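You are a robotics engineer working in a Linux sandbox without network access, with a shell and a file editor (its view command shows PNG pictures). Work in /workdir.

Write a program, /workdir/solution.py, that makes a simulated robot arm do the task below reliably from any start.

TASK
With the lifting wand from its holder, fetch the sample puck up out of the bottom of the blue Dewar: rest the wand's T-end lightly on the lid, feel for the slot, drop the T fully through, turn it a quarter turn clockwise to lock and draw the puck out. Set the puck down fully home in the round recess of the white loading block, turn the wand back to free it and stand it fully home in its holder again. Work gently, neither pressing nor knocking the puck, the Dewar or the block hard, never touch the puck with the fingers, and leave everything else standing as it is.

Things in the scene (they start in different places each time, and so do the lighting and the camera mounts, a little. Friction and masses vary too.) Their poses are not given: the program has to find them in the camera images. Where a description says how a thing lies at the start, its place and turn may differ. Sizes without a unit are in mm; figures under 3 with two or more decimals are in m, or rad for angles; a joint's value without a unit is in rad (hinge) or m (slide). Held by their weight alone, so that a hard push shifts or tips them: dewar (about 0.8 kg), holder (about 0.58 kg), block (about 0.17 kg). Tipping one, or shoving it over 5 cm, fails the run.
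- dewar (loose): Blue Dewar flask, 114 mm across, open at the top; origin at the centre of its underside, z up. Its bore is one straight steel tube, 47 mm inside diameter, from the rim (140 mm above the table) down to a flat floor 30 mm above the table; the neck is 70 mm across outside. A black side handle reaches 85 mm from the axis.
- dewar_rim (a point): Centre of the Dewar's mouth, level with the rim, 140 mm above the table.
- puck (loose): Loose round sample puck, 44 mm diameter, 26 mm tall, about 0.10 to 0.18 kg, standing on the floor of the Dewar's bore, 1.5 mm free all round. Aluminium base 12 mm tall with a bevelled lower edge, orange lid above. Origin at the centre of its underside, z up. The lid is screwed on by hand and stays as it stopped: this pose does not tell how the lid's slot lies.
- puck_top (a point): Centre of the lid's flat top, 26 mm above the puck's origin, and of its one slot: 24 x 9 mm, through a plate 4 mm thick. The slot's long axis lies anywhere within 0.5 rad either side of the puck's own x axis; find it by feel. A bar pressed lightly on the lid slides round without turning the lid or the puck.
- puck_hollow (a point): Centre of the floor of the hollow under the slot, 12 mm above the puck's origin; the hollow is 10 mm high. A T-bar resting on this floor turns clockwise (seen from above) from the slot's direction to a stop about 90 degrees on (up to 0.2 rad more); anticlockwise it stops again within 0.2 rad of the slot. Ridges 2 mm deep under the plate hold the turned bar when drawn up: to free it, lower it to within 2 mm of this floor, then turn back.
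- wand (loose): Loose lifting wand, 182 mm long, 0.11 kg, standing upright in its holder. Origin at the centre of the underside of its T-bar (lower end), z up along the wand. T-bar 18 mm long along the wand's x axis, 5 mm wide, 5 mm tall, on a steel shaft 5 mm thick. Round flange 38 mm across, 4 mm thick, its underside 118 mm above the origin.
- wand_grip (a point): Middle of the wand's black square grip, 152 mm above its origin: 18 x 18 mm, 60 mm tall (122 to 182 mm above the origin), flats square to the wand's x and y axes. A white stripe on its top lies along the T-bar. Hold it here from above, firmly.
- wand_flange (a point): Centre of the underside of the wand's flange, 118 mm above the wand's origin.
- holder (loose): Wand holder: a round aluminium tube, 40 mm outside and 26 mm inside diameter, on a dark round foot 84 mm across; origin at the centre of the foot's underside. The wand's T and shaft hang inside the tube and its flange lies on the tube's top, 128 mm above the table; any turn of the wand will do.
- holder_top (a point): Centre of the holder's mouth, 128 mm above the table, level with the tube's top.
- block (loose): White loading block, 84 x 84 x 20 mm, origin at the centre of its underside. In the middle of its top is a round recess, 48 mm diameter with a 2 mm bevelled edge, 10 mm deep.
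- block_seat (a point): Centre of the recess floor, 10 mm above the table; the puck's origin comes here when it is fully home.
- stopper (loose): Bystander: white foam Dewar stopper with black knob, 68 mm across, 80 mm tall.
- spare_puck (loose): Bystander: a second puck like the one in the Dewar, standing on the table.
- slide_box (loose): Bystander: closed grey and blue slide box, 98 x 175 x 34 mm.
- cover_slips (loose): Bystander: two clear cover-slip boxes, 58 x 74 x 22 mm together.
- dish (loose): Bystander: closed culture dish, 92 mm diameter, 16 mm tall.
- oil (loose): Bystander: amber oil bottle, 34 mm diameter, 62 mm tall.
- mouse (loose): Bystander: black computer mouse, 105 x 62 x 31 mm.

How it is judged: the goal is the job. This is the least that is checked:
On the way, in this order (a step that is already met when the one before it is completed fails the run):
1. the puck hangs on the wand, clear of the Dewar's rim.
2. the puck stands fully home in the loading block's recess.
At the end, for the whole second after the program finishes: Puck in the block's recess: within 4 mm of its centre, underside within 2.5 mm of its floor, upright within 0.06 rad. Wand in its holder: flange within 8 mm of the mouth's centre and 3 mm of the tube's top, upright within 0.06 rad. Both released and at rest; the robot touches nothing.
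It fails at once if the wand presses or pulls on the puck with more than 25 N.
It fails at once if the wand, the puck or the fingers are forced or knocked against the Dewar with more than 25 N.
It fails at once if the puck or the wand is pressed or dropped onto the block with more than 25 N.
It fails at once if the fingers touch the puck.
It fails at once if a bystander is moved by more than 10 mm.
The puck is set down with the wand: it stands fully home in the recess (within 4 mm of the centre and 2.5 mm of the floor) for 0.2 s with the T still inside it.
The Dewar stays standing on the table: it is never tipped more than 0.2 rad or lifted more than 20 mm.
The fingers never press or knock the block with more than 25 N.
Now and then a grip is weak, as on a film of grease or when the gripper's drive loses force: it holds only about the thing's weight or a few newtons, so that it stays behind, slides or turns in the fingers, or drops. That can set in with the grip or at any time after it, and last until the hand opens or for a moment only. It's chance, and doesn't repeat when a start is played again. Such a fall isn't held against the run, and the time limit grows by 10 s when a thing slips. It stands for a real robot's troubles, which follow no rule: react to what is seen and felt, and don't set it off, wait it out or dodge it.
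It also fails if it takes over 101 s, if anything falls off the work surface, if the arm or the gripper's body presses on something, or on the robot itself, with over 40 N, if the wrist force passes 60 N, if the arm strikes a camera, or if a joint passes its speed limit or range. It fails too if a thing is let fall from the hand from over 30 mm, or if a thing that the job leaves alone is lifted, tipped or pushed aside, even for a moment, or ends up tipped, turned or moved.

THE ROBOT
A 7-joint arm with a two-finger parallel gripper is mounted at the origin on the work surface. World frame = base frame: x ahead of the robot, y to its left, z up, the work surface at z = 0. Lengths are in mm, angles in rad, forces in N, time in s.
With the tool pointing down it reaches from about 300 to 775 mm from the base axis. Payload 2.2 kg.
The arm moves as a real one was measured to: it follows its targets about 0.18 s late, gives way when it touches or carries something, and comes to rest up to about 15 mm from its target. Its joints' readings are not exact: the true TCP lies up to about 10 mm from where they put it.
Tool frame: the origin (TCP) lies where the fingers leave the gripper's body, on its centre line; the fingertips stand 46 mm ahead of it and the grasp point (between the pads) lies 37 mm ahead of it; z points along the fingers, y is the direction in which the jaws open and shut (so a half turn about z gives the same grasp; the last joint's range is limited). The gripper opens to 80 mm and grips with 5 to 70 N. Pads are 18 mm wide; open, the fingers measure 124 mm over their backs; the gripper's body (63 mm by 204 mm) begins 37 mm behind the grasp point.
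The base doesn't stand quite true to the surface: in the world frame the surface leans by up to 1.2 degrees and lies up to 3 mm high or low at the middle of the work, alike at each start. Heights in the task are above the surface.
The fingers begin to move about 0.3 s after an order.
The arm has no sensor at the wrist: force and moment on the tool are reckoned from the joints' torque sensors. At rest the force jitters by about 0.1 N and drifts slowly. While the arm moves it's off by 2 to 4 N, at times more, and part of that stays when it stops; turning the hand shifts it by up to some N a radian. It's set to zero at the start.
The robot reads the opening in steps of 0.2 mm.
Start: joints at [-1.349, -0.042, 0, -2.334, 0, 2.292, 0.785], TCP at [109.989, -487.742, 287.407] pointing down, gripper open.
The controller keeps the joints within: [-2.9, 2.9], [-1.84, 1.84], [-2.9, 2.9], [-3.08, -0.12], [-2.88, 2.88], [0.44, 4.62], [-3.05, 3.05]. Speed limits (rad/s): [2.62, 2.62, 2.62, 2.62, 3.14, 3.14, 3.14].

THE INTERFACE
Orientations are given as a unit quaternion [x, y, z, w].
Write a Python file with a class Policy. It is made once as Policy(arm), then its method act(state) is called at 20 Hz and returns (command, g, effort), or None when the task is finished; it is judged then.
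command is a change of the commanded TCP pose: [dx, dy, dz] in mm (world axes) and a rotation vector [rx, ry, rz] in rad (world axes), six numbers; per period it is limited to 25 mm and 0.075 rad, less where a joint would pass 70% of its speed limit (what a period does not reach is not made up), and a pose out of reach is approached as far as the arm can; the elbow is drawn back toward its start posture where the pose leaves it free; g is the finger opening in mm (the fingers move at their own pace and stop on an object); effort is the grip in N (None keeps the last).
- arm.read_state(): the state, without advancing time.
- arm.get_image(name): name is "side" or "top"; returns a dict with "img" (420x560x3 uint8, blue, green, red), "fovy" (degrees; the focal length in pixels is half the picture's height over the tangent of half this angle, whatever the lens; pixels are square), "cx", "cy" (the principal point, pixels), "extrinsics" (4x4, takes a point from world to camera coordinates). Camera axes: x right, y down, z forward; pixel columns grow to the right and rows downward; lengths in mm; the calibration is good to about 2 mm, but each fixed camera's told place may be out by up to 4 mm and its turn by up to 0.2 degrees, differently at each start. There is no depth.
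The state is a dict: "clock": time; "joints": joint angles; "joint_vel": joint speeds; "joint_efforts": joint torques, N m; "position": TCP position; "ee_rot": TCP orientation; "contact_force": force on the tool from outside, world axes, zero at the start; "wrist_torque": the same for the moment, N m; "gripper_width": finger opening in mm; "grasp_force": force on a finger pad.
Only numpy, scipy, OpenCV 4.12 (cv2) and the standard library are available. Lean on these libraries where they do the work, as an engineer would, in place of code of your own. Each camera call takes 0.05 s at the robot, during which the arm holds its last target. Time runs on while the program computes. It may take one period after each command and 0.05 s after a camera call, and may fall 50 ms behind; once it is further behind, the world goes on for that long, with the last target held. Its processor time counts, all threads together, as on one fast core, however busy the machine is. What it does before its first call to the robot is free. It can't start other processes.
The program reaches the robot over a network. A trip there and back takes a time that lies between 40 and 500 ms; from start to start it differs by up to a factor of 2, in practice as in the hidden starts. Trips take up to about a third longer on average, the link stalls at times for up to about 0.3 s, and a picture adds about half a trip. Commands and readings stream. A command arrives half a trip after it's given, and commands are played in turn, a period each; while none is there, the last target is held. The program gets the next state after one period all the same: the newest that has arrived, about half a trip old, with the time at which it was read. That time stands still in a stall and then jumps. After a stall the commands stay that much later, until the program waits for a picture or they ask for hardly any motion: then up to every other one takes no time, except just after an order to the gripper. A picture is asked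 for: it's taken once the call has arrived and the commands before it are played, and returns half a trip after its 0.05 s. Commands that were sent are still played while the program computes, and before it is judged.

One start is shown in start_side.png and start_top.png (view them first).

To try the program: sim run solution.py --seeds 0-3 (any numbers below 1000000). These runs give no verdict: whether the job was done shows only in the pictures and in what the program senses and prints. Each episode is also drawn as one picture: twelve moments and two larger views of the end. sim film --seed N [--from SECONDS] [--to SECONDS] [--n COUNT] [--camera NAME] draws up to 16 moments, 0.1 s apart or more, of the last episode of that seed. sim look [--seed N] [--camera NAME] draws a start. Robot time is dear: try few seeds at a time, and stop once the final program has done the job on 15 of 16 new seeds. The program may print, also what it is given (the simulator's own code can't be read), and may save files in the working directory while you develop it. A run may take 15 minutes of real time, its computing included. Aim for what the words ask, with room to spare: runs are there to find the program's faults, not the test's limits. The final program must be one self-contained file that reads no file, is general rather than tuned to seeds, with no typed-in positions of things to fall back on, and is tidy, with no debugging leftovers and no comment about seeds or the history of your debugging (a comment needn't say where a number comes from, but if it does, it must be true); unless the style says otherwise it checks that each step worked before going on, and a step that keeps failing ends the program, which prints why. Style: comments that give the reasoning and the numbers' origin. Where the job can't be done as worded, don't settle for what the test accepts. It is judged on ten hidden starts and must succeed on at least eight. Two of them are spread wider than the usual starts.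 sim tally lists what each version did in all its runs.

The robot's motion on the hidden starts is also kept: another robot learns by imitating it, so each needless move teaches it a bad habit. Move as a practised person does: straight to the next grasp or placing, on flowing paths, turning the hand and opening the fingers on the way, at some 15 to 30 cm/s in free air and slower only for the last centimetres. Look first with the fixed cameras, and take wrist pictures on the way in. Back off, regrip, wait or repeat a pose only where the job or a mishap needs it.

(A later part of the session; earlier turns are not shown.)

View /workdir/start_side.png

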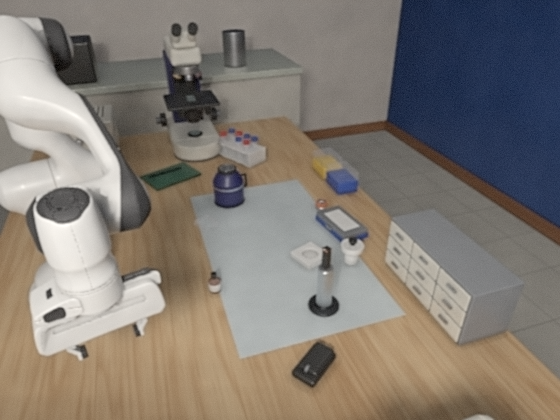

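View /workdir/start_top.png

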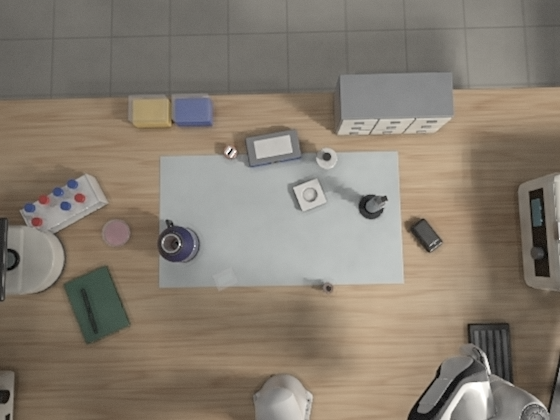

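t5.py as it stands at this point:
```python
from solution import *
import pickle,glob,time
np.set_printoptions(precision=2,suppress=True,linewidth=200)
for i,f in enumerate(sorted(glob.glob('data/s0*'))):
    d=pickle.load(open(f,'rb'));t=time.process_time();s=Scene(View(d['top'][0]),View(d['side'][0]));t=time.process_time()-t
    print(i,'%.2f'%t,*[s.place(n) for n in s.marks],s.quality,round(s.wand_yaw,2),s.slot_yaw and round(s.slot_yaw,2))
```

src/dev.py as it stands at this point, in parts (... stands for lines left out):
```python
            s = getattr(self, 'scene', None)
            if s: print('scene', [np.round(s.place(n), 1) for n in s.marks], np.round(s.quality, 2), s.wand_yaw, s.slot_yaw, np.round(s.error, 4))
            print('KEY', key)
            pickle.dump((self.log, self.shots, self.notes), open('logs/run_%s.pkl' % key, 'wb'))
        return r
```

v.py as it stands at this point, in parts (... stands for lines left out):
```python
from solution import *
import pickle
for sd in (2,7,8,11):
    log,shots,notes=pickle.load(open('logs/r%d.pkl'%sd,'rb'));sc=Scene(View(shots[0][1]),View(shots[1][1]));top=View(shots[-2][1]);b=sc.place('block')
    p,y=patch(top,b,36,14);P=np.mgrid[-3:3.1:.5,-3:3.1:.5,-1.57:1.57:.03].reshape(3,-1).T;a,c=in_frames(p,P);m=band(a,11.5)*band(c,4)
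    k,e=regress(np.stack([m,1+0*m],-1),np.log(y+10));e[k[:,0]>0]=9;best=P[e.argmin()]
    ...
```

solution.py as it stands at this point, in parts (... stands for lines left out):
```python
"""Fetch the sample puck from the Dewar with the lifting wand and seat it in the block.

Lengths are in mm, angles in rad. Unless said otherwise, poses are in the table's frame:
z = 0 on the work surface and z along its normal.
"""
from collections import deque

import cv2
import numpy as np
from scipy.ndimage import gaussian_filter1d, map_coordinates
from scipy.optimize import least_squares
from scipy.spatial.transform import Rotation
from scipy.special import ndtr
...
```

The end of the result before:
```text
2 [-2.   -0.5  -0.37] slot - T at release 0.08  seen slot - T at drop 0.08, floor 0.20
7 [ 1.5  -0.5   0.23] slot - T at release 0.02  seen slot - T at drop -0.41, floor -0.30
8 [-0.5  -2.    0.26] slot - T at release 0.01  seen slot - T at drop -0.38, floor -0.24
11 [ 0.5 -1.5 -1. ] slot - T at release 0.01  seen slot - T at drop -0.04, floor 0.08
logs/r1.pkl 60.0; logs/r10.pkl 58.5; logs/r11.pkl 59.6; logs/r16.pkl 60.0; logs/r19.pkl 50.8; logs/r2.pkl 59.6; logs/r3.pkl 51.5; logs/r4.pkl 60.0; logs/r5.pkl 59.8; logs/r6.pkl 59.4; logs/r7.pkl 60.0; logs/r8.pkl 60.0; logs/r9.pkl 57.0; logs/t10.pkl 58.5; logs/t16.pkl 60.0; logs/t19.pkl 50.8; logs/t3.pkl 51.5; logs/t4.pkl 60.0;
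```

```bash
cd /workdir; cat > src/1_arm.py <<'E'
"""Fetch the sample puck from the Dewar with the lifting wand and seat it in the block.

The T has only 2 mm to spare across the slot, while the arm and the cameras are each several
times less exact than that. Three things close the gap:
  * a servo that cancels the joints' friction, so the arm stops within about 1 mm of its aim;
  * sightings of the arm's own wrist in the top camera, which take out that camera's error;
  * touch, which finds the slot and confirms each step by the height at which the wand stops.

Lengths are in mm and angles in rad. Poses are in the table's frame (z = 0 on the work surface,
z along its normal) unless said otherwise. Sizes of things are those of the task description.
"""
from collections import deque

import cv2
import numpy as np
from scipy.ndimage import gaussian_filter1d, map_coordinates, spline_filter
from scipy.optimize import least_squares
from scipy.spatial.transform import Rotation
from scipy.special import ndtr

DT = 0.05
QUARTER = np.pi / 2


class Failure(Exception):
    """A step keeps failing, so the program ends."""


class WandLost(Exception):
    """The fingers have closed on nothing where they should be holding the wand."""


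# ------------------------------------------------------------------------------------ the arm

# Calibration of this robot, from one least-squares fit to pictures of the wrist and the held
# wand and to touches of the Dewar's bore and the puck.
TABLE_SLOPE = (0.0069, 0.0041)  # rise of the surface per mm of world x and y
TABLE_HEIGHT = -6.8             # of the surface's plane at the base axis
JOINT_ZERO = np.array([-0.0009, 0.0045, 0.0094, -0.006, 0.0122, -0.0034, 0])  # true - read
CAP_HEIGHT = 73.2               # of the dark cap on the wrist, above the wrist's centre
CAP_RADIUS, CAP_SLANT = 34.3, 7.8  # its outline, fitted to top-camera pictures

TABLE = np.eye(4)  # table frame to world frame
TABLE[:3, :3] = Rotation.from_rotvec([TABLE_SLOPE[1], -TABLE_SLOPE[0], 0]).as_matrix()
TABLE[2, 3] = TABLE_HEIGHT
TO_TABLE = np.linalg.inv(TABLE)

# Franka's modified DH table (a, d, twist in quarter turns). With HAND it reproduces the TCP
# pose that the robot reports for its joint readings.
LINKS = [(0, 333, 0), (0, 0, -1), (0, 316, 1), (82.5, 0, 1), (-82.5, 384, -1), (0, 0, 1),
         (88, 0, 1)]
HAND = np.eye(4)
HAND[:3, :3] = Rotation.from_euler("z", -np.pi / 4).as_matrix()
HAND[2, 3] = 173
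START_JOINTS = np.array([-1.349, -0.042, 0, -2.334, 0, 2.292, 0.785])
START_TCP = np.array([109.989, -487.742, 287.407])

# The controller acts like springs and dampers on the joints (KQ, DQ) and on the flange (KX, DX).
# These are the stock gains of Polymetis' Franka controller (SI units); they match the joint
# efforts recorded in slow moves, from which the friction and the sag were read as well.
KQ, KX = np.diag([40.0, 30, 50, 25, 35, 25, 10]), np.diag([400.0, 400, 400, 15, 15, 15])
DQ, DX = np.diag([4.0, 6, 5, 5, 3, 2, 1]), np.diag([37.0, 37, 37, 2, 2, 2])
FRICTION = np.array([0.75, 1.15, 0.8, 0.95, 0.82, 0.56, 0.44])  # N m
BASE_DRAG = np.array([-0.25, 0, -0.1, 0, 0, 0, 0])              # N m, steady torque needed
SAG = 2.9                                                       # N of uncarried weight
ELBOW_PULL = 0.036 * np.array([0, 0, 1, 0, 1, 0, 0])            # share drawn to 0 per period
# Joint errors at which friction is fully cancelled: each is worth about 0.4 mm at the T, except
# the last, which only turns the wand.
SLACK = np.array([0.6, 0.8, 0.6, 0.8, 1.2, 1.2, 3]) * 1e-3
PRESS_STIFFNESS = 750.0  # N/m, about the arm's own upright stiffness in the middle of the table


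def chain(q):
    """The frames of the seven joints and of the TCP, by the nominal geometry."""
    t, frames = np.eye(4), []
    for (a, d, twist), c, s in zip(LINKS, np.cos(q), np.sin(q)):
        k = 1 - abs(twist)
        t = t @ [[c, -s, 0, a], [s * k, c * k, -twist, -twist * d],
                 [s * twist, c * twist, k, k * d], [0, 0, 0, 1]]
        frames.append(t)
    return np.array(frames + [t @ HAND])


def true_chain(q):
    """Where those frames really are, over the table, when the joints read q."""
    return TO_TABLE @ chain(q + JOINT_ZERO)


def jacobian(frames, point):
    """In SI units, for the given point of the hand."""
    axes = frames[:7, :3, 2]
    return np.vstack([np.cross(axes, point - frames[:7, :3, 3]).T / 1000, axes.T])


def inertia(frames):
    """A rough mass matrix: estimated rotor inertias, and lumps at elbow, wrist and hand."""
    m = np.diag([0.45, 0.45, 0.45, 0.45, 0.15, 0.15, 0.15])
    hand = frames[7, :3, 3] - 70 * frames[7, :3, 2]
    for kg, joints, point in ((5.5, 3, frames[3, :3, 3]), (3, 5, frames[5, :3, 3]), (2, 7, hand)):
        j = jacobian(frames, point)[:3] * (np.arange(7) < joints)
        m = m + kg * j.T @ j
    return m


def rotation_between(goal, start):
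    return Rotation.from_matrix(goal[:3, :3] @ start[:3, :3].T).as_rotvec()


def hand_down(yaw):
    c, s = np.cos(yaw), np.sin(yaw)
    return np.array([[c, s, 0], [s, -c, 0], [0, 0, -1]])


def wrap(angle, period=2 * np.pi):
    return (angle + period / 2) % period - period / 2


def last_joint(xy, yaw):
    """Joint 7 with the hand upright over xy. It is its own inverse: give joint 7, get the yaw."""
    return np.arctan2(xy[1], xy[0]) + np.pi / 4 - yaw


class Servo:
    """Turns an aim for a point of the hand into commands.

    Friction leaves the bare arm some 6 mm and 0.02 rad off its target. So the torque that the
    joints need is worked out here, and the target is put as far beyond the aim as the
    controller's springs must be stretched to give that torque.
    """

    def __init__(self):
        self.q = START_JOINTS.copy()  # the joint readings that belong to the aim
        self.past = deque([self.q] * 10, 10)
        self.speed, self.push, self.trim = np.zeros(7), np.zeros(7), BASE_DRAG.copy()
        self.sent = chain(self.q)[7]  # the controller's target: the sum of all commands
        self.sent[:3, 3] = START_TCP

    def step(self, joints, aim, point, load, leaning, yielding):
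        """aim is (x, y, z, yaw) for the tool-frame point; load is the carried weight in N.

        leaning: an aim below the contact is a wish to press there, not an error to remove.
        yielding: likewise sideways, while the fingers centre themselves on something.
        """
        before = self.q
        for pull in (ELBOW_PULL, 0):  # two Newton steps, the elbow moving as the controller's
            frames = true_chain(self.q)
            at = frames[7, :3, 3] + frames[7, :3, :3] @ point
            j = jacobian(frames, at)
            inv = np.linalg.pinv(j)
            to_go = np.r_[(aim[:3] - at) / 1000, rotation_between(hand_down(aim[3]), frames[7])]
            self.q = self.q + inv @ to_go - (np.eye(7) - inv @ j) @ (pull * self.q)
        speed = (self.q - before) / DT
        accel, self.speed = np.clip((speed - self.speed) / DT, -4, 4), speed
        self.past.append(self.q)

        # A reading answers an aim 3 to 9 periods old, depending on the network. Only what no
        # aim of that stretch explains counts as an error.
        miss = (np.array(self.past)[:7] - joints) @ j.T
        miss = np.clip(0, miss.min(axis=0), miss.max(axis=0))
        depth = min(miss[2], 0) * leaning
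        miss[:3] *= [not yielding, not yielding, not leaning]
        error = inv @ miss

        # Each joint is pushed the way it should go with 85% of its friction. That alone cannot
        # move it, so the late readings cannot make it hunt. An integrator adds the rest; it is
        # faded out in fast moves, whose errors say nothing about the place of rest.
        wanted = error + 0.25 * speed - leaning * 0.0005 * inv[:, 2]
        self.push += 0.6 * (np.clip(wanted / SLACK, -1, 1) - self.push)
        flange = jacobian(frames, frames[7, :3, 3] - 66 * frames[7, :3, 2])
        springs, dampers = KQ + flange.T @ KX @ flange, DQ + flange.T @ DX @ flange
        travelled = np.linalg.norm(j[:3] @ (self.past[-1] - self.past[0]))
        gain = 1.2 / (1 + (travelled / 0.02) ** 2)
        more = gain * DT * np.clip(springs @ error, -FRICTION / 2, FRICTION / 2)
        more -= leaning * j[2] * (inv[:, 2] @ more)  # never let it alter the pressing force
        self.trim = np.clip(self.trim + more, -FRICTION, FRICTION)

        torque = 0.85 * FRICTION * self.push + self.trim + dampers @ speed + j[2] * (SAG + load)
        if leaning:  # the springs would press askew: swap their force for an upright one
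            torque += depth * (PRESS_STIFFNESS * j[2] - springs @ inv[:, 2])
        else:
            torque += inertia(frames) @ accel
        return self.command(chain(self.q + np.linalg.solve(springs, torque))[7], frames)

    def command(self, target, frames):
        """Step toward target, inside the controller's limits so that none of it is dropped."""
        move = np.r_[target[:3, 3] - self.sent[:3, 3], rotation_between(target, self.sent)]
        dq = np.linalg.pinv(jacobian(frames, frames[7, :3, 3])) @ np.r_[move[:3] / 1000, move[3:]]
        move /= max(1, np.linalg.norm(move[:3]) / 24, np.linalg.norm(move[3:]) / 0.073,
                    np.abs(dq).max() / 0.08)
        self.sent[:3, 3] += move[:3]
        self.sent[:3, :3] = Rotation.from_rotvec(move[3:]).as_matrix() @ self.sent[:3, :3]
        return move


E
cat > src/2_vision.py <<'E'
# -------------------------------------------------------------------------------- the cameras

RIM, HOLDER_TOP, BLOCK_TOP = 140, 128, 20
# Heights of the T's underside when it rests on the lid in the Dewar (30 + 26), on the hollow's
# floor there (30 + 12) and in the block (10 + 12), and when the wand is home (128 - 118).
ON_LID, IN_DEWAR, IN_BLOCK, IN_HOLDER = 56, 42, 22, 10
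GRIP_TOP = IN_HOLDER + 182

# Things are sought on a plan of the table that covers all the arm can reach ahead of it.
CELL = 2.5
PLAN_CORNER, PLAN_SIZE = np.array([200.0, -550.0]), (260, 440)


def ring(n):
    a = np.arange(n) * 2 * np.pi / n
    return np.c_[np.cos(a), np.sin(a)]


RADIAL = np.c_[ring(60), np.zeros(60)]


class View:
    """One picture and its pinhole camera (the lenses were found to distort next to nothing)."""

    def __init__(self, shot):
        self.bgr = shot["img"].astype(np.float32)
        grey = cv2.cvtColor(self.bgr, cv2.COLOR_BGR2GRAY)
        self.log = np.log(grey + 10)  # differences in this are alike in any lighting
        # Edges lie true only in linear light: in grey values dark things measure 1 mm small.
        self.spline = spline_filter((grey / 255) ** 2.2)
        self.f = grey.shape[0] / 2 / np.tan(np.radians(shot["fovy"]) / 2)
        self.c = np.array([shot["cx"], shot["cy"]])
        self.told = np.asarray(shot["extrinsics"]) @ TABLE
        self.correct(np.zeros(6))

    def correct(self, error):
        """Shift and turn the camera from its told pose."""
        r = Rotation.from_rotvec(error[3:]).as_matrix()
        self.r, self.t = r @ self.told[:3, :3], r @ (self.told[:3, 3] - error[:3])
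        self.eye = -self.r.T @ self.t
        return self

    def project(self, p):
        x = p @ self.r.T + self.t
        return x[..., :2] / x[..., 2:] * self.f + self.c

    def locate(self, px, z):
        """The (x, y) at height z that is seen at these pixels."""
        ray = np.insert((px - self.c) / self.f, 2, 1, axis=-1) @ self.r
        return (self.eye + ray * (z - self.eye[2]) / ray[..., 2:])[..., :2]

    def light(self, p):
        u = self.project(p)
        return map_coordinates(self.spline, [u[..., 1], u[..., 0]], prefilter=False, mode="mirror")

    def plan(self, img, z):
        """img as a plan of the level z: rows along x, columns along y."""
        k = np.array([[self.f, 0, self.c[0]], [0, self.f, self.c[1]], [0, 0, 1]])
        h = k @ np.c_[self.r[:, [1, 0]] * CELL, self.r @ [*PLAN_CORNER, z] + self.t]
        return cv2.warpPerspective(img, h, PLAN_SIZE[::-1], borderMode=cv2.BORDER_REPLICATE,
                                   flags=cv2.INTER_LINEAR | cv2.WARP_INVERSE_MAP)

    def patch(self, xy, z, radius):
        """The pixels on a level disc: their offsets from its centre, and their values."""
        n = int(radius * self.f / (self.eye[2] - z)) + 2
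        px = np.mgrid[-n:n + 1, -n:n + 1].reshape(2, -1).T
        px = px + np.rint(self.project(np.r_[xy, z])).astype(int)
        p = self.locate(px, z) - xy
        inside = np.linalg.norm(p, axis=1) < radius
        return p[inside], self.log[px[inside, 1], px[inside, 0]].astype(float)


def shifted(plan, d):
    """In each cell, what the plan has at the offset d from it."""
    m = np.array([[1, 0, d[1] / CELL], [0, 1, d[0] / CELL]])
    return cv2.warpAffine(plan, m, plan.shape[::-1], flags=cv2.INTER_LINEAR | cv2.WARP_INVERSE_MAP)


def ring_votes(plan, bright, dark, enough):
    """Is it brighter at one radius than at another all round? Votes saturate, so shape decides."""
    return np.mean([np.clip((shifted(plan, u * bright) - shifted(plan, u * dark)) / enough, -1, 1)
                    for u in ring(16)], axis=0)


def dewar_scores(top, side):
    """From above a bright steel rim in a dark round body; from the side, blue."""
    soft = cv2.GaussianBlur(side.bgr, (0, 0), 1.5) + 10
    blue = np.clip(np.log(soft[..., 0] / soft[..., 1]) / 0.3, 0, 1)
    rim = top.plan(top.log, RIM)
    return np.mean([ring_votes(rim, 26, 34, 0.2), ring_votes(rim, 26, 20, 0.15),
                    ring_votes(top.plan(top.log, 70), 63, 51, 0.2),
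                    (side.plan(blue, 25) + side.plan(blue, 80)) / 2], axis=0)


def holder_scores(top, side):
    """From above the dark round foot; from the side the wand's narrow black grip over it."""
    grip = 0
    for z in (150, 165, 180):
        level = side.plan(side.log, z)
        beside = np.minimum(shifted(level, (18, 0)), shifted(level, (-18, 0)))
        grip += np.clip((beside - level) / 0.3, 0, 1) / 3
    foot = ring_votes(top.plan(top.log, 5), 46, 38, 0.25)
    return (2 * foot + cv2.dilate(grip, np.ones((5, 5), np.uint8))) / 3  # cameras differ by 5 mm


def block_scores(top):
    """A square of edges round a circle of edges; also the square's best turn in each cell.

    The block is hardly brighter than the mat, so the edges' directions count, not their signs.
    """
    face = top.plan(top.log, BLOCK_TOP)
    gx, gy = (cv2.Sobel(face, cv2.CV_32F, *order) / (8 * CELL * 0.012)  # full vote at 1.2% per mm
              for order in ((0, 1), (1, 0)))

    def edge(normal):
        c, s = map(float, normal)
        return np.minimum(np.abs(gx * c + gy * s), 1) - np.minimum(np.abs(gx * s - gy * c), 1)

    recess = np.mean([shifted(cv2.blur(edge(u), (3, 3)), u * 25) for u in ring(16)], axis=0)
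    pairs = []
    for u in ring(32)[:16]:
        votes, along = edge(u), np.array([-u[1], u[0]])
        line = np.mean([shifted(votes, along * s) for s in (-32, -16, 0, 16, 32)], axis=0)
        pairs.append(shifted(line, u * 42) + shifted(line, -u * 42))
    square = (np.array(pairs[:8]) + pairs[8:]) / 4
    return (recess + square.max(axis=0)) / 2, square.argmax(axis=0) * np.pi / 16


def edge_offsets(view, pts, normals, reach, ridge=False):
    """Along each normal: the offset and strength of the steepest rise (or the brightest line)."""
    s = np.arange(-reach - 5, reach + 5.01, 0.25)  # 5 mm of run-in for the 1 mm filter
    profile = view.light(pts[:, None] + s[:, None] * normals[:, None])
    response = gaussian_filter1d(profile, 4, axis=1, order=1 + ridge)[:, 20:-20]
    response *= -1 if ridge else 1
    k = response.argmax(axis=1)
    return s[20:-20][k], np.maximum(response.max(axis=1), 0) * (k > 0) * (k < len(s) - 41)


def robust_fit(a, b, strength):
    """Solve a x = b despite glints and hidden parts; also give the share of rows that agree."""
    w = np.sqrt(np.minimum(strength / (np.percentile(strength, 60) + 1e-9), 1))
    x = np.linalg.lstsq(a * w[:, None], b * w, rcond=None)[0]
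    x = least_squares(lambda x: w * (a @ x - b), x, lambda x: w[:, None] * a,
                      loss="cauchy", f_scale=0.5).x
    return x, np.mean((np.abs(a @ x - b) < 1.2) & (w > 0.3))


def fit_outline(view, pts, normals, reach, ridge=False):
    """The level shift that lays a round outline on the picture. Blur may swell it a little."""
    x = np.zeros(3)
    for r in (reach, 3):
        found = edge_offsets(view, pts + [*x[:2], 0] + x[2] * normals, normals, r, ridge)
        step, share = robust_fit(np.c_[normals[:, :2], np.ones(len(pts))], *found)
        x += step
    return x[:2], share


def fit_rim(top, xy):
    # The steel rim shows as a bright line, measured at 25.6 mm from the axis.
    shift, share = fit_outline(top, [*xy, RIM] + 25.6 * RADIAL, RADIAL, 5, ridge=True)
    return xy + shift, share


def fit_foot(top, xy):
    # Toward the camera the outline is the foot's lower edge, elsewhere its upper, some 8 mm up.
    pts = [*xy, 0] + 42 * RADIAL
    pts[:, 2] = np.where(RADIAL[:, :2] @ (top.eye[:2] - xy) > 0, 0, 8)
    shift, share = fit_outline(top, pts, RADIAL, 5)
    return xy + shift, share


def fit_block(top, xy, yaw):
    # The outer edges give the centre; those of the recess are skewed by its shadow.
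    along, half = np.tile(np.linspace(-34, 34, 15), 4), 42
    for reach in (6, 3):
        a = yaw + np.repeat(np.arange(4), 15) * QUARTER
        out = np.c_[np.cos(a), np.sin(a), np.zeros(60)]
        pts = [*xy, BLOCK_TOP] + half * out + along[:, None] * np.cross([0, 0, 1], out)
        inward, strength = edge_offsets(top, pts, -out, reach)
        x, share = robust_fit(np.c_[out[:, :2], -along, np.ones(60)], -inward, strength)
        xy, yaw, half = xy + x[:2], yaw + x[2], half + x[3]
    return xy, share


def find(name, scores, fit, taken):
    """Of the three best places clear of those taken, the one whose outline fits best as well."""
    scores, found = scores.copy(), []

    def blank(xy, radius):
        i, j = np.rint((xy - PLAN_CORNER) / CELL).astype(int)
        cv2.circle(scores, (j, i), int(radius / CELL), -1, -1)

    for xy in taken:
        blank(xy, 75)  # the two smallest things' centres cannot be nearer than 84 mm
    for _ in range(3):
        cell = np.unravel_index(scores.argmax(), scores.shape)
        rough = PLAN_CORNER + np.array(cell) * CELL
        xy, share = fit(rough, cell)
        found.append((scores[cell] + share, xy))
        blank(rough, 30)
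    merit, xy = max(found, key=lambda f: f[0])
    if merit < 0.9:  # of 2; the real things were seen to score 1.3 and more
        raise Failure(f"the {name} is not to be found in the pictures")
    return xy


# The grip's top and the slot are only a few pixels across, too few for edges. Blurred models of
# them are tried in all these poses (x, y, turn), with the brightness of each part left free.
POSES = np.mgrid[-1:2, -1:2, -30:30].reshape(3, -1).T * [1, 1, np.pi / 60]


def band(x, half):
    """A strip as the top camera shows it, blurred by half a pixel."""
    return ndtr((half - x) / 1.6) - ndtr((-half - x) / 1.6)


def in_frames(p, poses):
    d, c, s = p - poses[:, None, :2], np.cos(poses[:, 2:]), np.sin(poses[:, 2:])
    return d[..., 0] * c + d[..., 1] * s, d[..., 1] * c - d[..., 0] * s


def regress(parts, values):
    """For each pose, the parts' best brightnesses and the misfit that remains."""
    values, pt = values - values.mean(), np.swapaxes(parts, 1, 2)
    k = np.linalg.solve(pt @ parts + 1e-3 * np.eye(parts.shape[2]), (pt @ values)[..., None])
    return k[..., 0], (((parts @ k)[..., 0] - values) ** 2).mean(axis=1)


def wand_yaw(top, xy):
    """The T's direction. The stripe is faint, so this may be a quarter turn out."""
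    p, values = top.patch(xy, GRIP_TOP, 17)
    poses = POSES * [0.7, 0.7, 1]
    a, b = in_frames(p, poses)
    face = body = band(a, 8.5) * band(b, 8.5)
    for depth in (20, 40, 58):  # the grip's sides, seen at a slant
        a2, b2 = in_frames(p - (top.eye[:2] - xy) * depth / (top.eye[2] - GRIP_TOP), poses)
        body = np.maximum(body, band(a2, 8.5) * band(b2, 8.5))
    stripe = band(b, 1.5)  # it shows mostly as a bright notch at either end
    parts = np.stack([face, body - face, stripe * band(a, 8), stripe * band(a - 7.5, 2),
                      stripe * band(a + 7.5, 2)], -1)
    sector = np.arctan2(p[:, 1], p[:, 0])[:, None] / (2 * np.pi) * 7
    background = np.maximum(0, 1 - np.abs(wrap(sector - np.arange(7), 7)))
    k, misfit = regress(np.concatenate([parts, (1 - body)[..., None] * background], -1), values)
    misfit *= 1 + 0.5 * (k[:, 3] + k[:, 4] < 0)  # dark notches are no stripe
    return poses[misfit.argmin(), 2]


def slot_yaw(top, xy):
    """Where to begin feeling for the slot, from as much of the lid as shows down the bore."""
    p, values = top.patch(xy, ON_LID, 17)
    at_rim = p + (top.eye[:2] - xy - p) * (RIM - ON_LID) / (top.eye[2] - ON_LID)
    seen = np.linalg.norm(at_rim, axis=1) < 21.5
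    if seen.sum() < 10:
        return 0.0  # any start will do: the search goes through all directions
    a, b = in_frames(p[seen], POSES)
    slot = band(a, 11.5) * band(b, 4)
    shade = np.broadcast_to((p[seen] ** 2).sum(axis=1) / 300, slot.shape)
    k, misfit = regress(np.stack([slot, np.ones_like(slot), shade], -1), values[seen])
    return POSES[np.where(k[:, 0] < 0, misfit, np.inf).argmin(), 2]


def puck_height(side, xy):
    """How high the orange lid appears over xy (only changes mean anything); None if hidden."""
    z = np.arange(-5.0, 75)
    pts = [*xy, 0] + np.arange(-24, 25)[:, None, None] * [1, 0, 0] + z[:, None] * [0, 0, 1]
    b, g, r = cv2.split(cv2.remap(side.bgr, side.project(pts).astype(np.float32), None,
                                  cv2.INTER_LINEAR) + 10)
    # Wood is as much redder than green as green than blue; the lid is far redder.
    orange = np.clip((np.log(r / g) - 1.2 * np.abs(np.log(g / b)) - 0.04) / 0.05, 0, 1)
    return np.average(z, weights=orange.sum(axis=0)) if orange.sum() > 100 else None


class Scene:
    """Where the Dewar, the holder and the block are, in the terms of the arm's own readings."""

    # Standard deviations of the top camera's told place and turn, as measured over many starts.
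    SPREAD = np.array([1.6, 1.6, 1.6, 0.0015, 0.0015, 0.0018])

    def __init__(self, top, side):
        dewar = find("Dewar", dewar_scores(top, side), lambda xy, _: fit_rim(top, xy), [])
        holder = find("holder", holder_scores(top, side), lambda xy, _: fit_foot(top, xy), [dewar])
        scores, yaws = block_scores(top)
        block = find("block", scores, lambda xy, c: fit_block(top, xy, yaws[c]), [dewar, holder])
        self.wand_yaw, self.slot_yaw = wand_yaw(top, holder), slot_yaw(top, dewar)
        # Kept as pixels, so that the places follow each correction of the camera.
        self.marks = {name: (top.project(np.r_[xy, z]), z) for name, xy, z in
                      (("dewar", dewar, RIM), ("holder", holder, 4), ("block", block, BLOCK_TOP))}
        self.top, self.error, self.sightings = top, np.zeros(6), []

    def place(self, name):
        return self.top.locate(*self.marks[name])

    def tie(self, top, joints):
        """Refit the top camera's pose so that it sees the wrist's cap where the arm has it."""
        wrist = true_chain(np.r_[joints[:6], 0])[6]  # the cap does not turn with joint 7
        cap = CAP_RADIUS * RADIAL + np.outer(CAP_SLANT * RADIAL[:, 0] - CAP_HEIGHT, [0, 0, 1])
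        cap = cap @ wrist[:3, :3].T + wrist[:3, 3]
        shift, share = fit_outline(top.correct(self.error), cap, RADIAL @ wrist[:3, :3].T, 10)
        if share < 0.5:
            return  # not seen well: touch has more to find, but the job can go on
        centre = cap.mean(axis=0)
        self.sightings.append((centre, top.project(centre + [*shift, 0])))
        points, pixels = map(np.array, zip(*self.sightings))

        def residuals(x):  # a sighting is good to 0.2 pixels
            miss = self.top.correct(x * self.SPREAD).project(points) - pixels
            return np.r_[miss.ravel() / 0.2, x]

        self.error = least_squares(residuals, self.error / self.SPREAD).x * self.SPREAD
        self.top.correct(self.error)


E
cat > src/3_job.py <<'E'
# ------------------------------------------------------------------------------------ the job

CRUISE = 280.0    # mm/s in free air
GUARDED = 70.0    # mm/s where a wand that has slid in the fingers could touch early
TOUCH = 22.0      # mm/s into a contact
TURN_RATE = 1.35  # rad/s, of the 1.5 that commands allow
PRESS = 5.5       # mm aimed below a contact, which makes about 4 N
GRIP, FULL_GRIP = 50.0, 70.0  # N: firm, and with something in reserve against a weak grip
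WAND_WEIGHT, PUCK_WEIGHT = 1.1, 1.4  # N
# From the TCP to the T: 37 mm to the grasp point and 152 mm of wand, plus 1 mm more room under
# the palm.
WAND_REACH = 190.0
SQUARE_WIDTH = 17.6   # the opening that is read with the pads flat on the grip
PUCK_HANG = 17        # the puck's underside below the T's: 22 mm to the plate, less the T's 5
# The stop was measured 0.1 rad past the quarter turn. Locking adds the T's play in the slot;
# what is too much only turns the puck along, and leaves the T surely at the stop.
UNLOCK_TURN = QUARTER + 0.1
LOCK_TURN = UNLOCK_TURN + 0.27
WRIST_RANGE = 2.85    # joint 7 stops at 3.05; the elbow's swing takes some of the rest
LANDING = 0.7         # the T lands this far across the slot, so that it does rest on the lid


def ease(seconds, ramp=0.45):
    """Progress per period from 0 to 1: a steady speed for seconds, with smooth ends."""
    n = round(ramp / DT)
    speed = np.convolve(np.ones(max(round(seconds / DT), n // 2)), np.hanning(n + 2)[1:-1])
    return np.cumsum(speed) / speed.sum()


def descent(start, stages):
    """Heights per period through stages of (down to this height, at this speed).

    It brakes ahead of each slower stage. A last stage at speed 0 brings it to rest there.
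    """
    accel, z, speed, heights = 600.0, start, 0.0, []
    while z > stages[-1][0]:
        limit, above = speed + accel * DT, start
        for low, allowed in stages:
            if z > low or not allowed:
                braking = max(z - speed * DT - above, 0)
                limit = min(limit, np.sqrt(allowed ** 2 + 2 * accel * braking))
            above = low
        speed = max(limit, TOUCH / 2)
        z = max(z - speed * DT, stages[-1][0])
        heights.append(z)
    return np.array(heights or [z])


def delayed(values, start, length, before):
    return np.interp(np.arange(length) - start, np.arange(len(values)), values, left=before)


class Policy:
    """The job is one generator, resumed each period; its steps move self.aim.

    self.aim and self.tip are the wanted and the measured (x, y, z, hand's yaw) of the T's
    underside, or of where it would be while the hand is empty.
    """

    def __init__(self, arm):
        self.arm, self.servo = arm, Servo()
        self.point = np.array([0, 0, WAND_REACH])  # the T in the tool frame
        hand = true_chain(START_JOINTS)[7]
        self.aim = np.r_[hand[:3, 3] + hand[:3, :3] @ self.point,
                         np.arctan2(hand[1, 0], hand[0, 0])]
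        self.opening, self.effort, self.load = 80.0, GRIP, 0.0
        self.holding = self.weak = self.leaning = self.yielding = False
        self.history = deque(maxlen=20)  # (time, height, upward force) over the last second
        self.steps = self.job()

    def act(self, state):
        self.sense(state)
        try:
            if self.holding and state["gripper_width"] < 12:
                self.holding = False
                self.steps.throw(WandLost)
            else:
                next(self.steps)
        except StopIteration:
            return None
        except Failure as why:
            print(f"Stopped at {state['clock']:.1f} s: {why}.")
            return None
        move = self.servo.step(self.state["joints"], self.aim, self.point, self.load,
                               self.leaning, self.yielding)
        return move, self.opening, self.effort

    # -------- sensing

    def sense(self, state):
        self.state, self.hand = state, true_chain(state["joints"])[7]
        yaw = self.aim[3] + wrap(np.arctan2(self.hand[1, 0], self.hand[0, 0]) - self.aim[3])
        self.tip = np.r_[self.hand[:3, 3] + self.hand[:3, :3] @ self.point, yaw]
        if not self.history or state["clock"] > self.history[-1][0]:  # it repeats in a stall
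            self.history.append((state["clock"], self.hand[2, 3], state["contact_force"][2]))
        if self.holding and state["grasp_force"] < 0.7 * GRIP:
            self.weak, self.effort = True, FULL_GRIP

    def sinking(self, seconds):
        """The mean downward speed over the last seconds."""
        t, z, _ = np.array(self.history).T
        return (np.interp(t[-1] - seconds, t, z) - z[-1]) / seconds

    def jolt(self):
        """The upward force against its recent level, since the reading's zero wanders."""
        force = np.array(self.history)[:, 2]
        return force[-1] - np.median(force)

    def picture(self, name):
        view = View(self.arm.get_image(name))
        self.sense(self.arm.read_state())
        return view

    def tie_camera(self):
        top = self.picture("top")
        self.scene.tie(top, self.state["joints"])

    def rebase(self, shift):
        """Note that the T is this much further on than was thought, without moving the hand."""
        self.point = self.point + hand_down(self.aim[3]).T @ shift
        self.aim = self.aim + [*shift, 0]
        self.sense(self.state)

    def along_pads(self):
        """The level direction in which the wand can lie off-centre or swing in the fingers."""
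        return hand_down(self.aim[3])[:2, 0]

    # -------- moving

    def wait(self, seconds, until=lambda: False):
        for _ in range(round(seconds / DT)):
            if until():
                return True
            if self.leaning:
                self.lean()
            yield
        return False

    def glide(self, goal, speed=CRUISE, ramp=0.45):
        self.leaning = False
        start, span = self.aim, goal - self.aim
        for u in ease(max(np.linalg.norm(span[:3]) / speed, abs(span[3]) / TURN_RATE), ramp):
            self.aim = start + u * span
            yield

    def arc(self, xy, yaw, clear, stages, rise=CRUISE):
        """Up, across and down through stages in one flow, moving sideways only above clear.

        Gives way at once to a snag on the way up, and ends early at a contact on the way down.
        """
        self.leaning = False
        for _ in range(4):
            start, span = self.aim, [*xy, self.aim[2], yaw] - self.aim
            peak = max(clear + 20, start[2])
            up = start[2] + ease((peak - start[2]) / rise) * (peak - start[2])
            down = descent(peak, stages)
            seconds = max(np.linalg.norm(span[:2]) / CRUISE, abs(span[3]) / TURN_RATE)
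            across = ease(seconds, 1.3 if self.weak else 0.6)  # a weak grip lets the wand swing
            leave = np.sum(up < clear)
            arrive = leave + len(across)
            turn_down = max(arrive - np.sum(down > clear), len(up))
            length = max(turn_down + len(down), arrive)
            u = delayed(across, leave, length, 0)
            path = start + np.outer(u, span)
            path[:, 2] = delayed(up, 0, length, 0) + delayed(down, turn_down, length, peak) - peak
            radius = np.linalg.norm(path[:, :2], axis=1)  # bow round the base, 50 mm inside reach
            bow = max(min(350, radius[0], radius[-1]) - radius.min(), 0)
            path[:, :2] *= (1 + bow * np.sin(np.pi * u) / radius)[:, None]
            # Speeding up and braking show as up to 4 N, hence the thresholds.
            for k, self.aim in enumerate(path):
                yield
                if k >= arrive and self.jolt() > 5.5:
                    self.aim[2] = self.tip[2]
                    return
                if k < leave and self.jolt() < -7:
                    break
            else:
                return
            self.aim[2] = self.tip[2]
            yield from self.glide(self.aim - [0, 0, 6, 0])
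            rise = 40.0
        raise Failure("the wand keeps snagging on its way up")

    def lean(self, depth=PRESS):
        """One period of sinking slowly, never pressing harder than the depth makes."""
        self.leaning = True
        by_now = self.tip[2] - 0.3 * np.clip(self.sinking(0.1), 0, 150)  # readings are 0.3 s late
        self.aim = self.aim.copy()
        self.aim[2] = np.clip(by_now - depth, self.aim[2] - TOUCH * DT, self.aim[2] + 1.5)

    def lower(self, expected):
        """Sink until the wand stands. Away from the expected height, make sure by pressing on."""
        still = 0
        for _ in range(round(8 / DT)):
            there = abs(self.tip[2] - expected) < 1.5
            self.lean(PRESS + 3 * (still > 2 and not there))
            yield
            stands = self.sinking(0.15) < 2.5 and self.tip[2] - self.aim[2] > PRESS - 1
            still = still + 1 if stands else 0
            if still > (0 if there else 12):
                return
        raise Failure("the wand meets nothing on its way down")

    def twist(self, angle):
        """Turn the T on the hollow's floor, where it passes under the ridges."""
        start = self.aim[3]
        for u in ease(abs(angle) / TURN_RATE, 0.3):
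            self.lean(PRESS - 1)
            self.aim[3] = start + u * angle
            yield
        if not (yield from self.wait(1.5, lambda: abs(self.tip[3] - self.aim[3]) < 0.08)):
            raise Failure("the wand does not turn in the puck")

    def feel_in(self, xy, seat, lift):
        """Lower the load into an opening at xy; if it stands high, lift it and try round about.

        Ends at the lowest place found. If that is still high, yet lower than others, it is the
        opening all the same and the wand has slid out of the fingers by the difference.
        """
        yield from self.lower(seat)
        pads = self.along_pads()
        jaws = np.array([-pads[1], pads[0]])
        tried = [(self.tip[2], np.zeros(2))]

        def retry(offset):
            yield from self.glide(np.r_[self.aim[:2], self.tip[2] + lift, self.aim[3]], GUARDED, 0.3)
            yield from self.glide(np.r_[xy + offset, self.aim[2:]], GUARDED, 0.3)
            yield from self.lower(seat)
            tried.append((self.tip[2], offset))

        for offset in (4 * pads, -4 * pads, 4 * jaws, -4 * jaws, 9 * pads, -9 * pads):
            heights = [z for z, _ in tried]
            if heights[-1] < seat + 2.5 or np.ptp(heights) > 8:
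                break
            yield from retry(offset)
        lowest, offset = min(tried, key=lambda t: t[0])
        if self.tip[2] > lowest + 2:
            yield from retry(offset)
        if self.tip[2] > seat + 2.5 and np.ptp([z for z, _ in tried]) < 8:
            return False
        self.rebase(np.r_[-(tried[-1][1] @ pads) * pads, 0])
        return True

    # -------- gripping

    def close(self):
        """Close the fingers; true if they then hold the wand firmly."""
        self.opening, self.effort, self.yielding = 0.0, GRIP, True
        firm = yield from self.wait(1.5, lambda: self.state["grasp_force"] > 0.8 * GRIP)
        yield
        self.yielding, self.weak = False, False
        self.holding = firm and self.state["gripper_width"] > 12
        return self.holding

    def open(self, width):
        free = min(self.state["gripper_width"] + 4, width - 1)
        self.holding, self.opening = False, width
        if not (yield from self.wait(1.5, lambda: self.state["gripper_width"] > free)):
            raise Failure("the fingers do not open")

    def stand_on(self, floor):
        """The T stands at this known height: see whether the wand has slid, and mend the grip.

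        A weak grip may last until the hand opens. So the hand opens a little, sinks until the
        palm steadies the wand from above, and closes anew.
        """
        if self.weak or abs(self.tip[2] - floor) > 4:
            for _ in range(3):
                yield from self.open(SQUARE_WIDTH + 5)
                yield from self.lower(floor - 8)
                if (yield from self.close()):
                    break
            else:
                raise Failure("the grip stays weak")
        self.rebase(np.array([0, 0, floor - self.tip[2]]))

    # -------- the steps

    def plan_turns(self):
        """Choose the hand's yaw on the square grip, and its yaw with the T along the slot.

        Least turning wins, among the choices that leave the wrist room to search and to lock.
        """
        scene, options = self.scene, []
        for quarters, halves in np.ndindex(9, 7):
            grasp = scene.wand_yaw + (quarters - 4) * QUARTER
            slot = scene.slot_yaw + (quarters - 4) * QUARTER + (halves - 3) * np.pi
            at_holder = last_joint(scene.place("holder"), grasp)
            at_dewar = last_joint(scene.place("dewar"), slot)
            if (abs(at_holder) < WRIST_RANGE
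                    and LANDING - WRIST_RANGE < at_dewar < WRIST_RANGE - LOCK_TURN - 0.6):
                cost = abs(at_holder - START_JOINTS[6]) + abs(slot + LANDING - grasp)
                options.append((cost, grasp, slot))
        _, self.grasp_yaw, self.slot_yaw = min(options)

    def take_wand(self):
        # Fingers 50 mm apart clear the grip whatever the camera's error, so the hand goes right
        # down before it pauses for the picture that centres it.
        self.point, self.opening, self.load = np.array([0, 0, WAND_REACH]), 50.0, 0.0
        stages = [(IN_HOLDER, 200), (IN_HOLDER, 0)]
        yield from self.arc(self.scene.place("holder"), self.grasp_yaw, IN_HOLDER + 50, stages)
        yield from self.wait(0.15)
        self.tie_camera()
        self.home = self.scene.place("holder")
        self.opening, turned = 32.0, []
        for _ in range(5):
            yield from self.glide(np.r_[self.home, IN_HOLDER, self.grasp_yaw], ramp=0.3)
            yield from self.wait(0.6, lambda: np.linalg.norm((self.tip - self.aim)[:3]) < 2)
            firm = yield from self.close()
            # The pads grip too well to turn a wand that they catch by its corners. The opening
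            # tells how far it is askew but not which way: try one way, then the other.
            askew = np.arcsin(min(self.state["gripper_width"] / SQUARE_WIDTH / 2 ** 0.5, 1))
            askew -= np.pi / 4
            if firm and (askew < 0.12 or len(turned) == 2):
                break
            yield from self.open(32.0)
            if firm:
                turned.append(-turned[0] - 0.5 * askew if turned else askew)
                self.grasp_yaw += turned[-1]
        else:
            raise Failure("the wand cannot be gripped firmly")
        # The jaws centre the wand one way; along the pads it stays where it stood.
        pads = self.along_pads()
        self.aim = self.tip.copy()
        self.rebase(np.r_[(self.home - self.tip[:2]) @ pads * pads, IN_HOLDER - self.tip[2]])
        self.load = WAND_WEIGHT

    def feel_for_slot(self, centre):
        """Turn the T on the lid until it drops through, shifting it after each vain sweep.

        The sweeps are slow where the slot is expected: as the camera saw it, or a quarter turn
        from there should the wand's stripe have been misread.
        """
        lowest, highest = last_joint(centre, np.array([WRIST_RANGE - LOCK_TURN, -WRIST_RANGE]))
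        clockwise = self.slot_yaw - QUARTER - 0.3 > lowest
        likely = self.slot_yaw + np.array([-QUARTER, 0] if clockwise else [0, QUARTER])
        along = np.array([np.cos(self.scene.slot_yaw), np.sin(self.scene.slot_yaw)])
        across, pads = np.array([-along[1], along[0]]), self.along_pads()
        # The T has 2 mm of play across the slot and 3 mm along it.
        offsets = [0 * along] * (1 if clockwise else 2) + [
            2 * across, -2 * across, 3.5 * along, -3.5 * along, 4.5 * across, -4.5 * across,
            *(2.5 * a * across + 4 * b * along for a in (1, -1) for b in (1, -1))]
        lid = level = self.tip[2]
        for sweep, offset in enumerate(offsets):
            margin = 0.45 if sweep < 4 else 0.85  # later sweeps span a full half turn
            end = np.clip(likely[sweep % 2] + (margin if sweep % 2 else -margin), lowest, highest)
            rate = 0.0
            while abs(end - self.aim[3]) > 1e-6:
                near = np.abs(self.aim[3] - likely).min() < 0.45
                rate = min(rate + 0.25, 0.65 if near else 1.2)
                self.lean()
                self.aim[3] += np.clip(end - self.aim[3], -rate * DT, rate * DT)
                self.aim[:2] += np.clip(centre + offset - self.aim[:2], -0.4, 0.4)
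                yield
                if self.tip[2] > level - 1.2:
                    continue
                yield from self.lower(lid - (ON_LID - IN_DEWAR))
                level, rate = self.tip[2], 0.0
                # The way through is 14 mm. Anything else is a catch on the slot's edge, or the
                # wand sliding back in a weak grip.
                if level < IN_DEWAR + 3 or abs(lid - level - (ON_LID - IN_DEWAR)) < 2.5:
                    if np.linalg.norm(offset) > 3:  # too much for the camera: it is the grasp
                        pads = self.along_pads()
                        self.rebase(np.r_[-(offset @ pads) * pads, 0])
                    return
                if lid - level > 6:
                    lid = level
        raise Failure("the T does not find the slot")

    def hook_puck(self):
        stages = [(ON_LID + 40, 200), (ON_LID + 5, GUARDED), (ON_LID + 3, TOUCH)]
        yield from self.arc(self.scene.place("dewar"), self.slot_yaw + LANDING, RIM + 12, stages)
        yield from self.lower(ON_LID)
        if self.tip[2] > ON_LID + 45:  # higher than the wand can slide and still be held
            raise Failure("the wand does not enter the Dewar")
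        self.tie_camera()
        if self.tip[2] > IN_DEWAR + 3:
            yield from self.feel_for_slot(self.scene.place("dewar"))
        yield from self.twist(-LOCK_TURN)
        yield from self.stand_on(IN_DEWAR)

    def seat_puck(self):
        """Carry the puck to the block and lower it home; false if it was not on the wand."""
        block, self.load = self.scene.place("block"), WAND_WEIGHT + PUCK_WEIGHT
        yaw = np.clip(self.aim[3], *last_joint(block, np.array(
            [WRIST_RANGE, UNLOCK_TURN + 0.5 - WRIST_RANGE])))
        mouth = BLOCK_TOP + PUCK_HANG
        stages = [(mouth + 30, 220), (mouth + 3, GUARDED), (IN_BLOCK + 6, 35), (IN_BLOCK + 4, TOUCH)]
        # Slowly up the bore, where the puck has only 1.5 mm all round.
        yield from self.arc(block, yaw, RIM + PUCK_HANG + 12, stages, rise=140)
        if not (yield from self.feel_in(block, IN_BLOCK, lift=18)):
            raise Failure("the puck does not go into the recess")
        self.load = WAND_WEIGHT
        # A bare T goes 12 mm further, to the recess's floor; a wand slid up to the palm only 8.
        if self.tip[2] < IN_BLOCK - 10:
            return False
        yield from self.stand_on(IN_BLOCK)
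        return True

    def free_wand(self):
        """Turn back and draw the T out, watching that the puck stays down."""
        xy, yaw = self.aim[:2].copy(), self.aim[3] + UNLOCK_TURN
        seated = puck_height(self.picture("side"), xy)
        for nudge in (0, 0.15, -0.15, 0.3):
            yield from self.twist(yaw + nudge - self.aim[3])
            # With the T just above the lid, a caught puck is not yet out of the recess's mouth.
            yield from self.glide(np.r_[xy, IN_BLOCK + 17, self.aim[3]], 45, 0.3)
            now = None if seated is None else puck_height(self.picture("side"), xy)
            if now is None or now < seated + 4:
                return
            yield from self.lower(IN_BLOCK)
        raise Failure("the puck does not come off the wand")

    def return_wand(self):
        if np.linalg.norm(self.aim[:2] - self.home) > 15:
            # At the yaw it was taken with, any error in its place in the fingers cancels.
            stages = [(HOLDER_TOP + 18, 150), (HOLDER_TOP - 5, 45), (IN_HOLDER + 30, 170),
                      (IN_HOLDER + 5, GUARDED), (IN_HOLDER + 3, TOUCH)]
            yield from self.arc(self.home, self.grasp_yaw, RIM + 12, stages)
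            if self.tip[2] > HOLDER_TOP - 5:  # on the tube's top, not in it
                if not (yield from self.feel_in(self.home, IN_HOLDER, lift=6)):
                    raise Failure("the wand does not go into its holder")
        yield from self.lower(IN_HOLDER)
        self.aim[2], self.leaning, self.load = self.tip[2], False, 0.0
        yield from self.open(50.0)
        yield from self.glide(self.aim + [0, 0, 70, 0])  # the fingertips clear the grip by 30 mm
        yield from self.wait(0.2)

    def job(self):
        self.scene = Scene(self.picture("top"), self.picture("side"))
        self.plan_turns()
        yield from self.take_wand()
        yield from self.hook_puck()
        yield from self.seat_puck()
        yield from self.free_wand()
        yield from self.return_wand()
E
cat > src/dev.py <<'E'


import pickle, traceback
Base = Policy
def _wrap(name):
    f = getattr(Base, name)
    def g(self, *a, **k):
        self.note('>' + name, False)
        r = yield from f(self, *a, **k)
        self.note(name + ('' if r is None else ' %s' % r))
        return r
    return g
_ph = puck_height
def puck_height(side, xy):
    r = _ph(side, xy); print('      puck height', r); return r
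class Policy(Base):
    def __init__(self, arm):
        self.log, self.shots, self.notes = [], [], []
        outer = self
        class Arm:
            def read_state(s): return arm.read_state()
            def get_image(s, n):
                im = arm.get_image(n); outer.shots.append((n, im, arm.read_state(), outer.notes[-1][1] if outer.notes else '')); return im
        super().__init__(Arm()); self.was = False
    def note(self, what, show=True):
        self.notes.append((self.state['clock'], what))
        if show: print('%5.1f %-18s err %s z %.1f w %.1f gf %.0f q7 %.2f' % (self.state['clock'], what, np.round(self.tip - self.aim, 1)[:2], self.tip[2], self.state['gripper_width'], self.state['grasp_force'], self.state['joints'][6]))
    def inject(self, r): return r
    def act(self, st):
        try: r = super().act(st)
        except Exception: traceback.print_exc(); r = None
        if r is not None: r = self.inject(r)
        if self.weak and not self.was: self.note('WEAK')
        self.was = self.weak
        self.log.append(dict(st=st, aim=self.aim.copy(), tip=self.tip, trim=self.servo.trim.copy(), q=self.servo.q, sent=self.servo.sent.copy(), point=self.point.copy(), load=self.load, jolt=self.jolt()))
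        if r is None:
            self.arm.get_image('top'); self.arm.get_image('side')
            key = '%.3f' % self.shots[0][1]['extrinsics'][2, 3]
            s = getattr(self, 'scene', None)
            if s: print('scene', *[np.round(s.place(n)) for n in s.marks], '%.2f %.2f' % (s.wand_yaw, s.slot_yaw), np.round(s.error[:3], 1), np.round(self.point, 1), 'jolt %.1f %.1f' % (min(l['jolt'] for l in self.log), max(l['jolt'] for l in self.log)))
            print('KEY', key)
            pickle.dump((self.log, self.shots, self.notes), open('logs/run_%s.pkl' % key, 'wb'))
        return r
for _n in ('close', 'lower', 'twist', 'feel_for_slot', 'feel_in', 'free_wand', 'stand_on', 'open', 'recover', 'regrasp_in_dewar'):
    if hasattr(Base, _n): setattr(Policy, _n, _wrap(_n))
E
sed -i 's/marks=notes/marks=[n for n in notes if n[1][0]!=">"]/' show.py
cat src/[123]*.py > solution.py; cp solution.py /dev/null
cat > t5.py <<'E'
import solution as S
from solution import *
import pickle,glob,time,re
np.set_printoptions(precision=2,suppress=True,linewidth=200)
src=open('solution.py').read().replace("    if merit < 0.9:","    print(name,np.array([f[0] for f in found]),end=' ')\n    if merit < 0.9:");exec(src)
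for i,f in enumerate(sorted(glob.glob('data/s0*'))):
    d=pickle.load(open(f,'rb'));t=time.process_time();s=Scene(View(d['top'][0]),View(d['side'][0]));t=time.process_time()-t
    print(i,'%.2f'%t,*[s.place(n).round() for n in s.marks],round(s.wand_yaw,2),round(s.slot_yaw,2))
for sd in (2,5,7,8,11,4,6,9,10):
    log,shots,notes=pickle.load(open('logs/r%d.pkl'%sd,'rb'));b=S.Scene(S.View(shots[0][1]),S.View(shots[1][1])).place('block')
    print(sd,[(w,puck_height(View(im),b)) for n,im,st,w in shots if n=='side'])
print(descent(172,[(96,200),(61,70),(59,22)]),descent(100,[(10,200),(10,0)]))
E
OMP_NUM_THREADS=1 python3 t5.py
```

```text
Dewar [1.95 0.99 0.85] holder [1.75 0.96 0.87] block [1.64 0.74 0.74] 0 0.38 [ 526. -306.] [601. 248.] [506.  85.] -0.21 -0.37
Dewar [1.86 0.86 0.87] holder [1.85 0.71 0.79] block [1.51 0.53 0.5 ] 1 0.35 [460. 148.] [ 475. -256.] [610. 134.] -0.37 0.26
Dewar [1.87 0.88 0.88] holder [1.75 0.94 0.82] block [1.56 0.64 0.91] 2 0.34 [519. -93.] [481. 307.] [ 507. -256.] -0.47 -0.05
Dewar [1.93 0.9  0.83] holder [1.84 0.85 0.81] block [1.61 0.7  0.64] 3 0.35 [552. 274.] [ 682. -226.] [449.  56.] 0.26 0.21
Dewar [1.86 0.84 0.86] holder [1.78 0.75 0.85] block [1.69 0.97 0.62] 4 0.35 [714. -17.] [505. 329.] [ 690. -165.] 0.21 0.21
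Dewar [1.82 0.93 0.84] holder [1.93 0.91 0.69] block [1.55 0.54 0.6 ] 5 0.35 [ 528. -238.] [622.   2.] [520. 163.] -0.68 -0.63
Dewar [1.92 1.26 0.81] holder [1.93 0.76 0.83] block [1.3  0.74 0.66] 6 0.32 [ 571. -205.] [599.   5.] [584. 390.] -0.52 -0.21
Dewar [1.88 0.78 0.91] holder [1.84 0.75 0.84] block [1.57 0.58 0.49] 7 0.33 [ 608. -227.] [500. 227.] [613.  -9.] -0.05 0.16
Dewar [1.82 0.95 0.93] holder [1.76 0.76 0.79] block [1.55 0.6  0.65] 8 0.34 [439.  17.] [ 449. -320.] [583. 153.] -0.52 0.26
Dewar [1.87 0.75 0.76] holder [1.68 0.82 0.81] block [1.46 0.65 0.55] 9 0.34 [ 555. -259.] [594. 328.] [ 655. -136.] -1.41 0.63
Dewar [1.83 0.64 0.75] holder [1.74 0.84 0.74] block [1.55 0.69 1.02] 10 0.33 [ 581. -283.] [526. 355.] [576. -33.] -0.73 -0.89
Dewar [1.85 0.78 0.76] holder [1.82 0.86 0.82] block [1.48 0.76 0.99] 11 0.33 [ 440. -115.] [ 582. -347.] [419. 190.] -0.79 -0.63
Dewar [1.85 0.92 0.77] holder [1.71 0.9  0.72] block [1.69 0.59 0.74] 12 0.35 [ 632. -209.] [615. 360.] [486. 148.] 0.21 -0.37
Dewar [1.88 0.84 0.86] holder [1.82 0.91 0.77] block [1.64 0.74 0.59] 13 0.35 [ 472. -250.] [604. 191.] [697.  61.] -0.16 -0.89
Dewar [1.89 0.9  0.8 ] holder [1.97 0.96 0.87] block [1.59 0.75 0.65] 14 0.33 [663. 271.] [ 578. -175.] [635.  97.] 0.37 1.1
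Dewar [1.91 0.72 0.8 ] holder [1.97 0.79 0.75] block [1.6  0.57 0.63] 15 0.33 [653. 154.] [ 431. -182.] [475. 185.] 0.37 -1.31
Dewar [1.88 0.91 0.85] holder [1.85 0.78 0.68] block [1.61 0.58 0.79] 16 0.32 [ 396. -319.] [544. 256.] [629.  99.] -1.31 -0.58
Dewar [1.92 1.04 0.86] holder [1.75 0.97 0.85] block [1.58 0.66 0.51] 17 0.31 [490. -89.] [ 568. -358.] [452. 232.] 0.1 -0.05
Dewar [1.94 0.91 0.88] holder [1.8  1.12 0.88] block [1.56 0.55 0.67] 18 0.32 [654.  76.] [ 555. -310.] [604. 332.] 0.16 -0.26
Dewar [1.9  0.89 0.98] holder [1.75 1.02 0.81] block [1.59 0.78 0.92] 19 0.34 [410. 308.] [ 531. -347.] [549.  92.] 1.47 -0.79
Dewar [1.9  0.95 0.97] holder [1.7  0.72 0.78] block [1.4  0.62 0.66] 20 0.35 [465.  -0.] [ 590. -325.] [495. 331.] 0.68 -0.1
Dewar [1.89 0.89 0.74] holder [1.88 0.86 0.71] block [1.48 0.66 0.83] 21 0.33 [ 560. -157.] [563.  47.] [599. 195.] -0.21 -1.41
Dewar [1.8  1.34 0.77] holder [1.95 0.91 0.82] block [1.58 0.91 0.6 ] 22 0.34 [ 481. -270.] [470. -77.] [574. 375.] 0.0 -0.26
Dewar [1.91 0.82 0.75] holder [1.74 0.85 0.82] block [1.53 0.74 0.62] 23 0.33 [684.  30.] [471. 340.] [ 638. -269.] -0.16 -0.42
2 [('', None), ('in bore', None), ('over block', np.float64(67.86013826320065)), ('free', np.float64(22.824760129934877)), ('home', np.float64(24.093818719291047))]
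5 [('', None), ('in bore', None), ('over block', np.float64(68.1749114421354)), ('free', np.float64(27.27580661357199)), ('home', np.float64(25.829984022391788))]
7 [('', None), ('in bore', None), ('over block', None), ('free', None), ('home', None)]
8 [('', None), ('in bore', None), ('over block', np.float64(65.93874255182014)), ('free', np.float64(19.77393905779218)), ('home', None)]
11 [('', None), ('in bore', None), ('over block', np.float64(69.5961189616612)), ('free', np.float64(28.108375026212904)), ('home', np.float64(28.66833281351599))]
4 [('', None), ('tie', None), ('touch -1', None)]
6 [('', None), ('in bore', None), ('over block', None), ('free', None), ('home', None)]
9 [('', None), ('in bore', None), ('over block', None), ('free', None), ('home', None)]
10 [('', None), ('tie', None), ('touch -1', None)]
[170.5  167.5  163.   157.   149.5  140.5  130.5  121.24 113.48 107.05 101.94  98.1   94.6   91.1   87.6   84.1   80.6   77.1   73.6   70.1   66.6   63.86  62.61  61.1   60.    59.  ] [98.5  95.5  91.   85.   77.5  68.5  58.5  48.5  39.25 31.51 25.08 19.99 16.16 13.51 11.9  10.98 10.43 10.  ]
```

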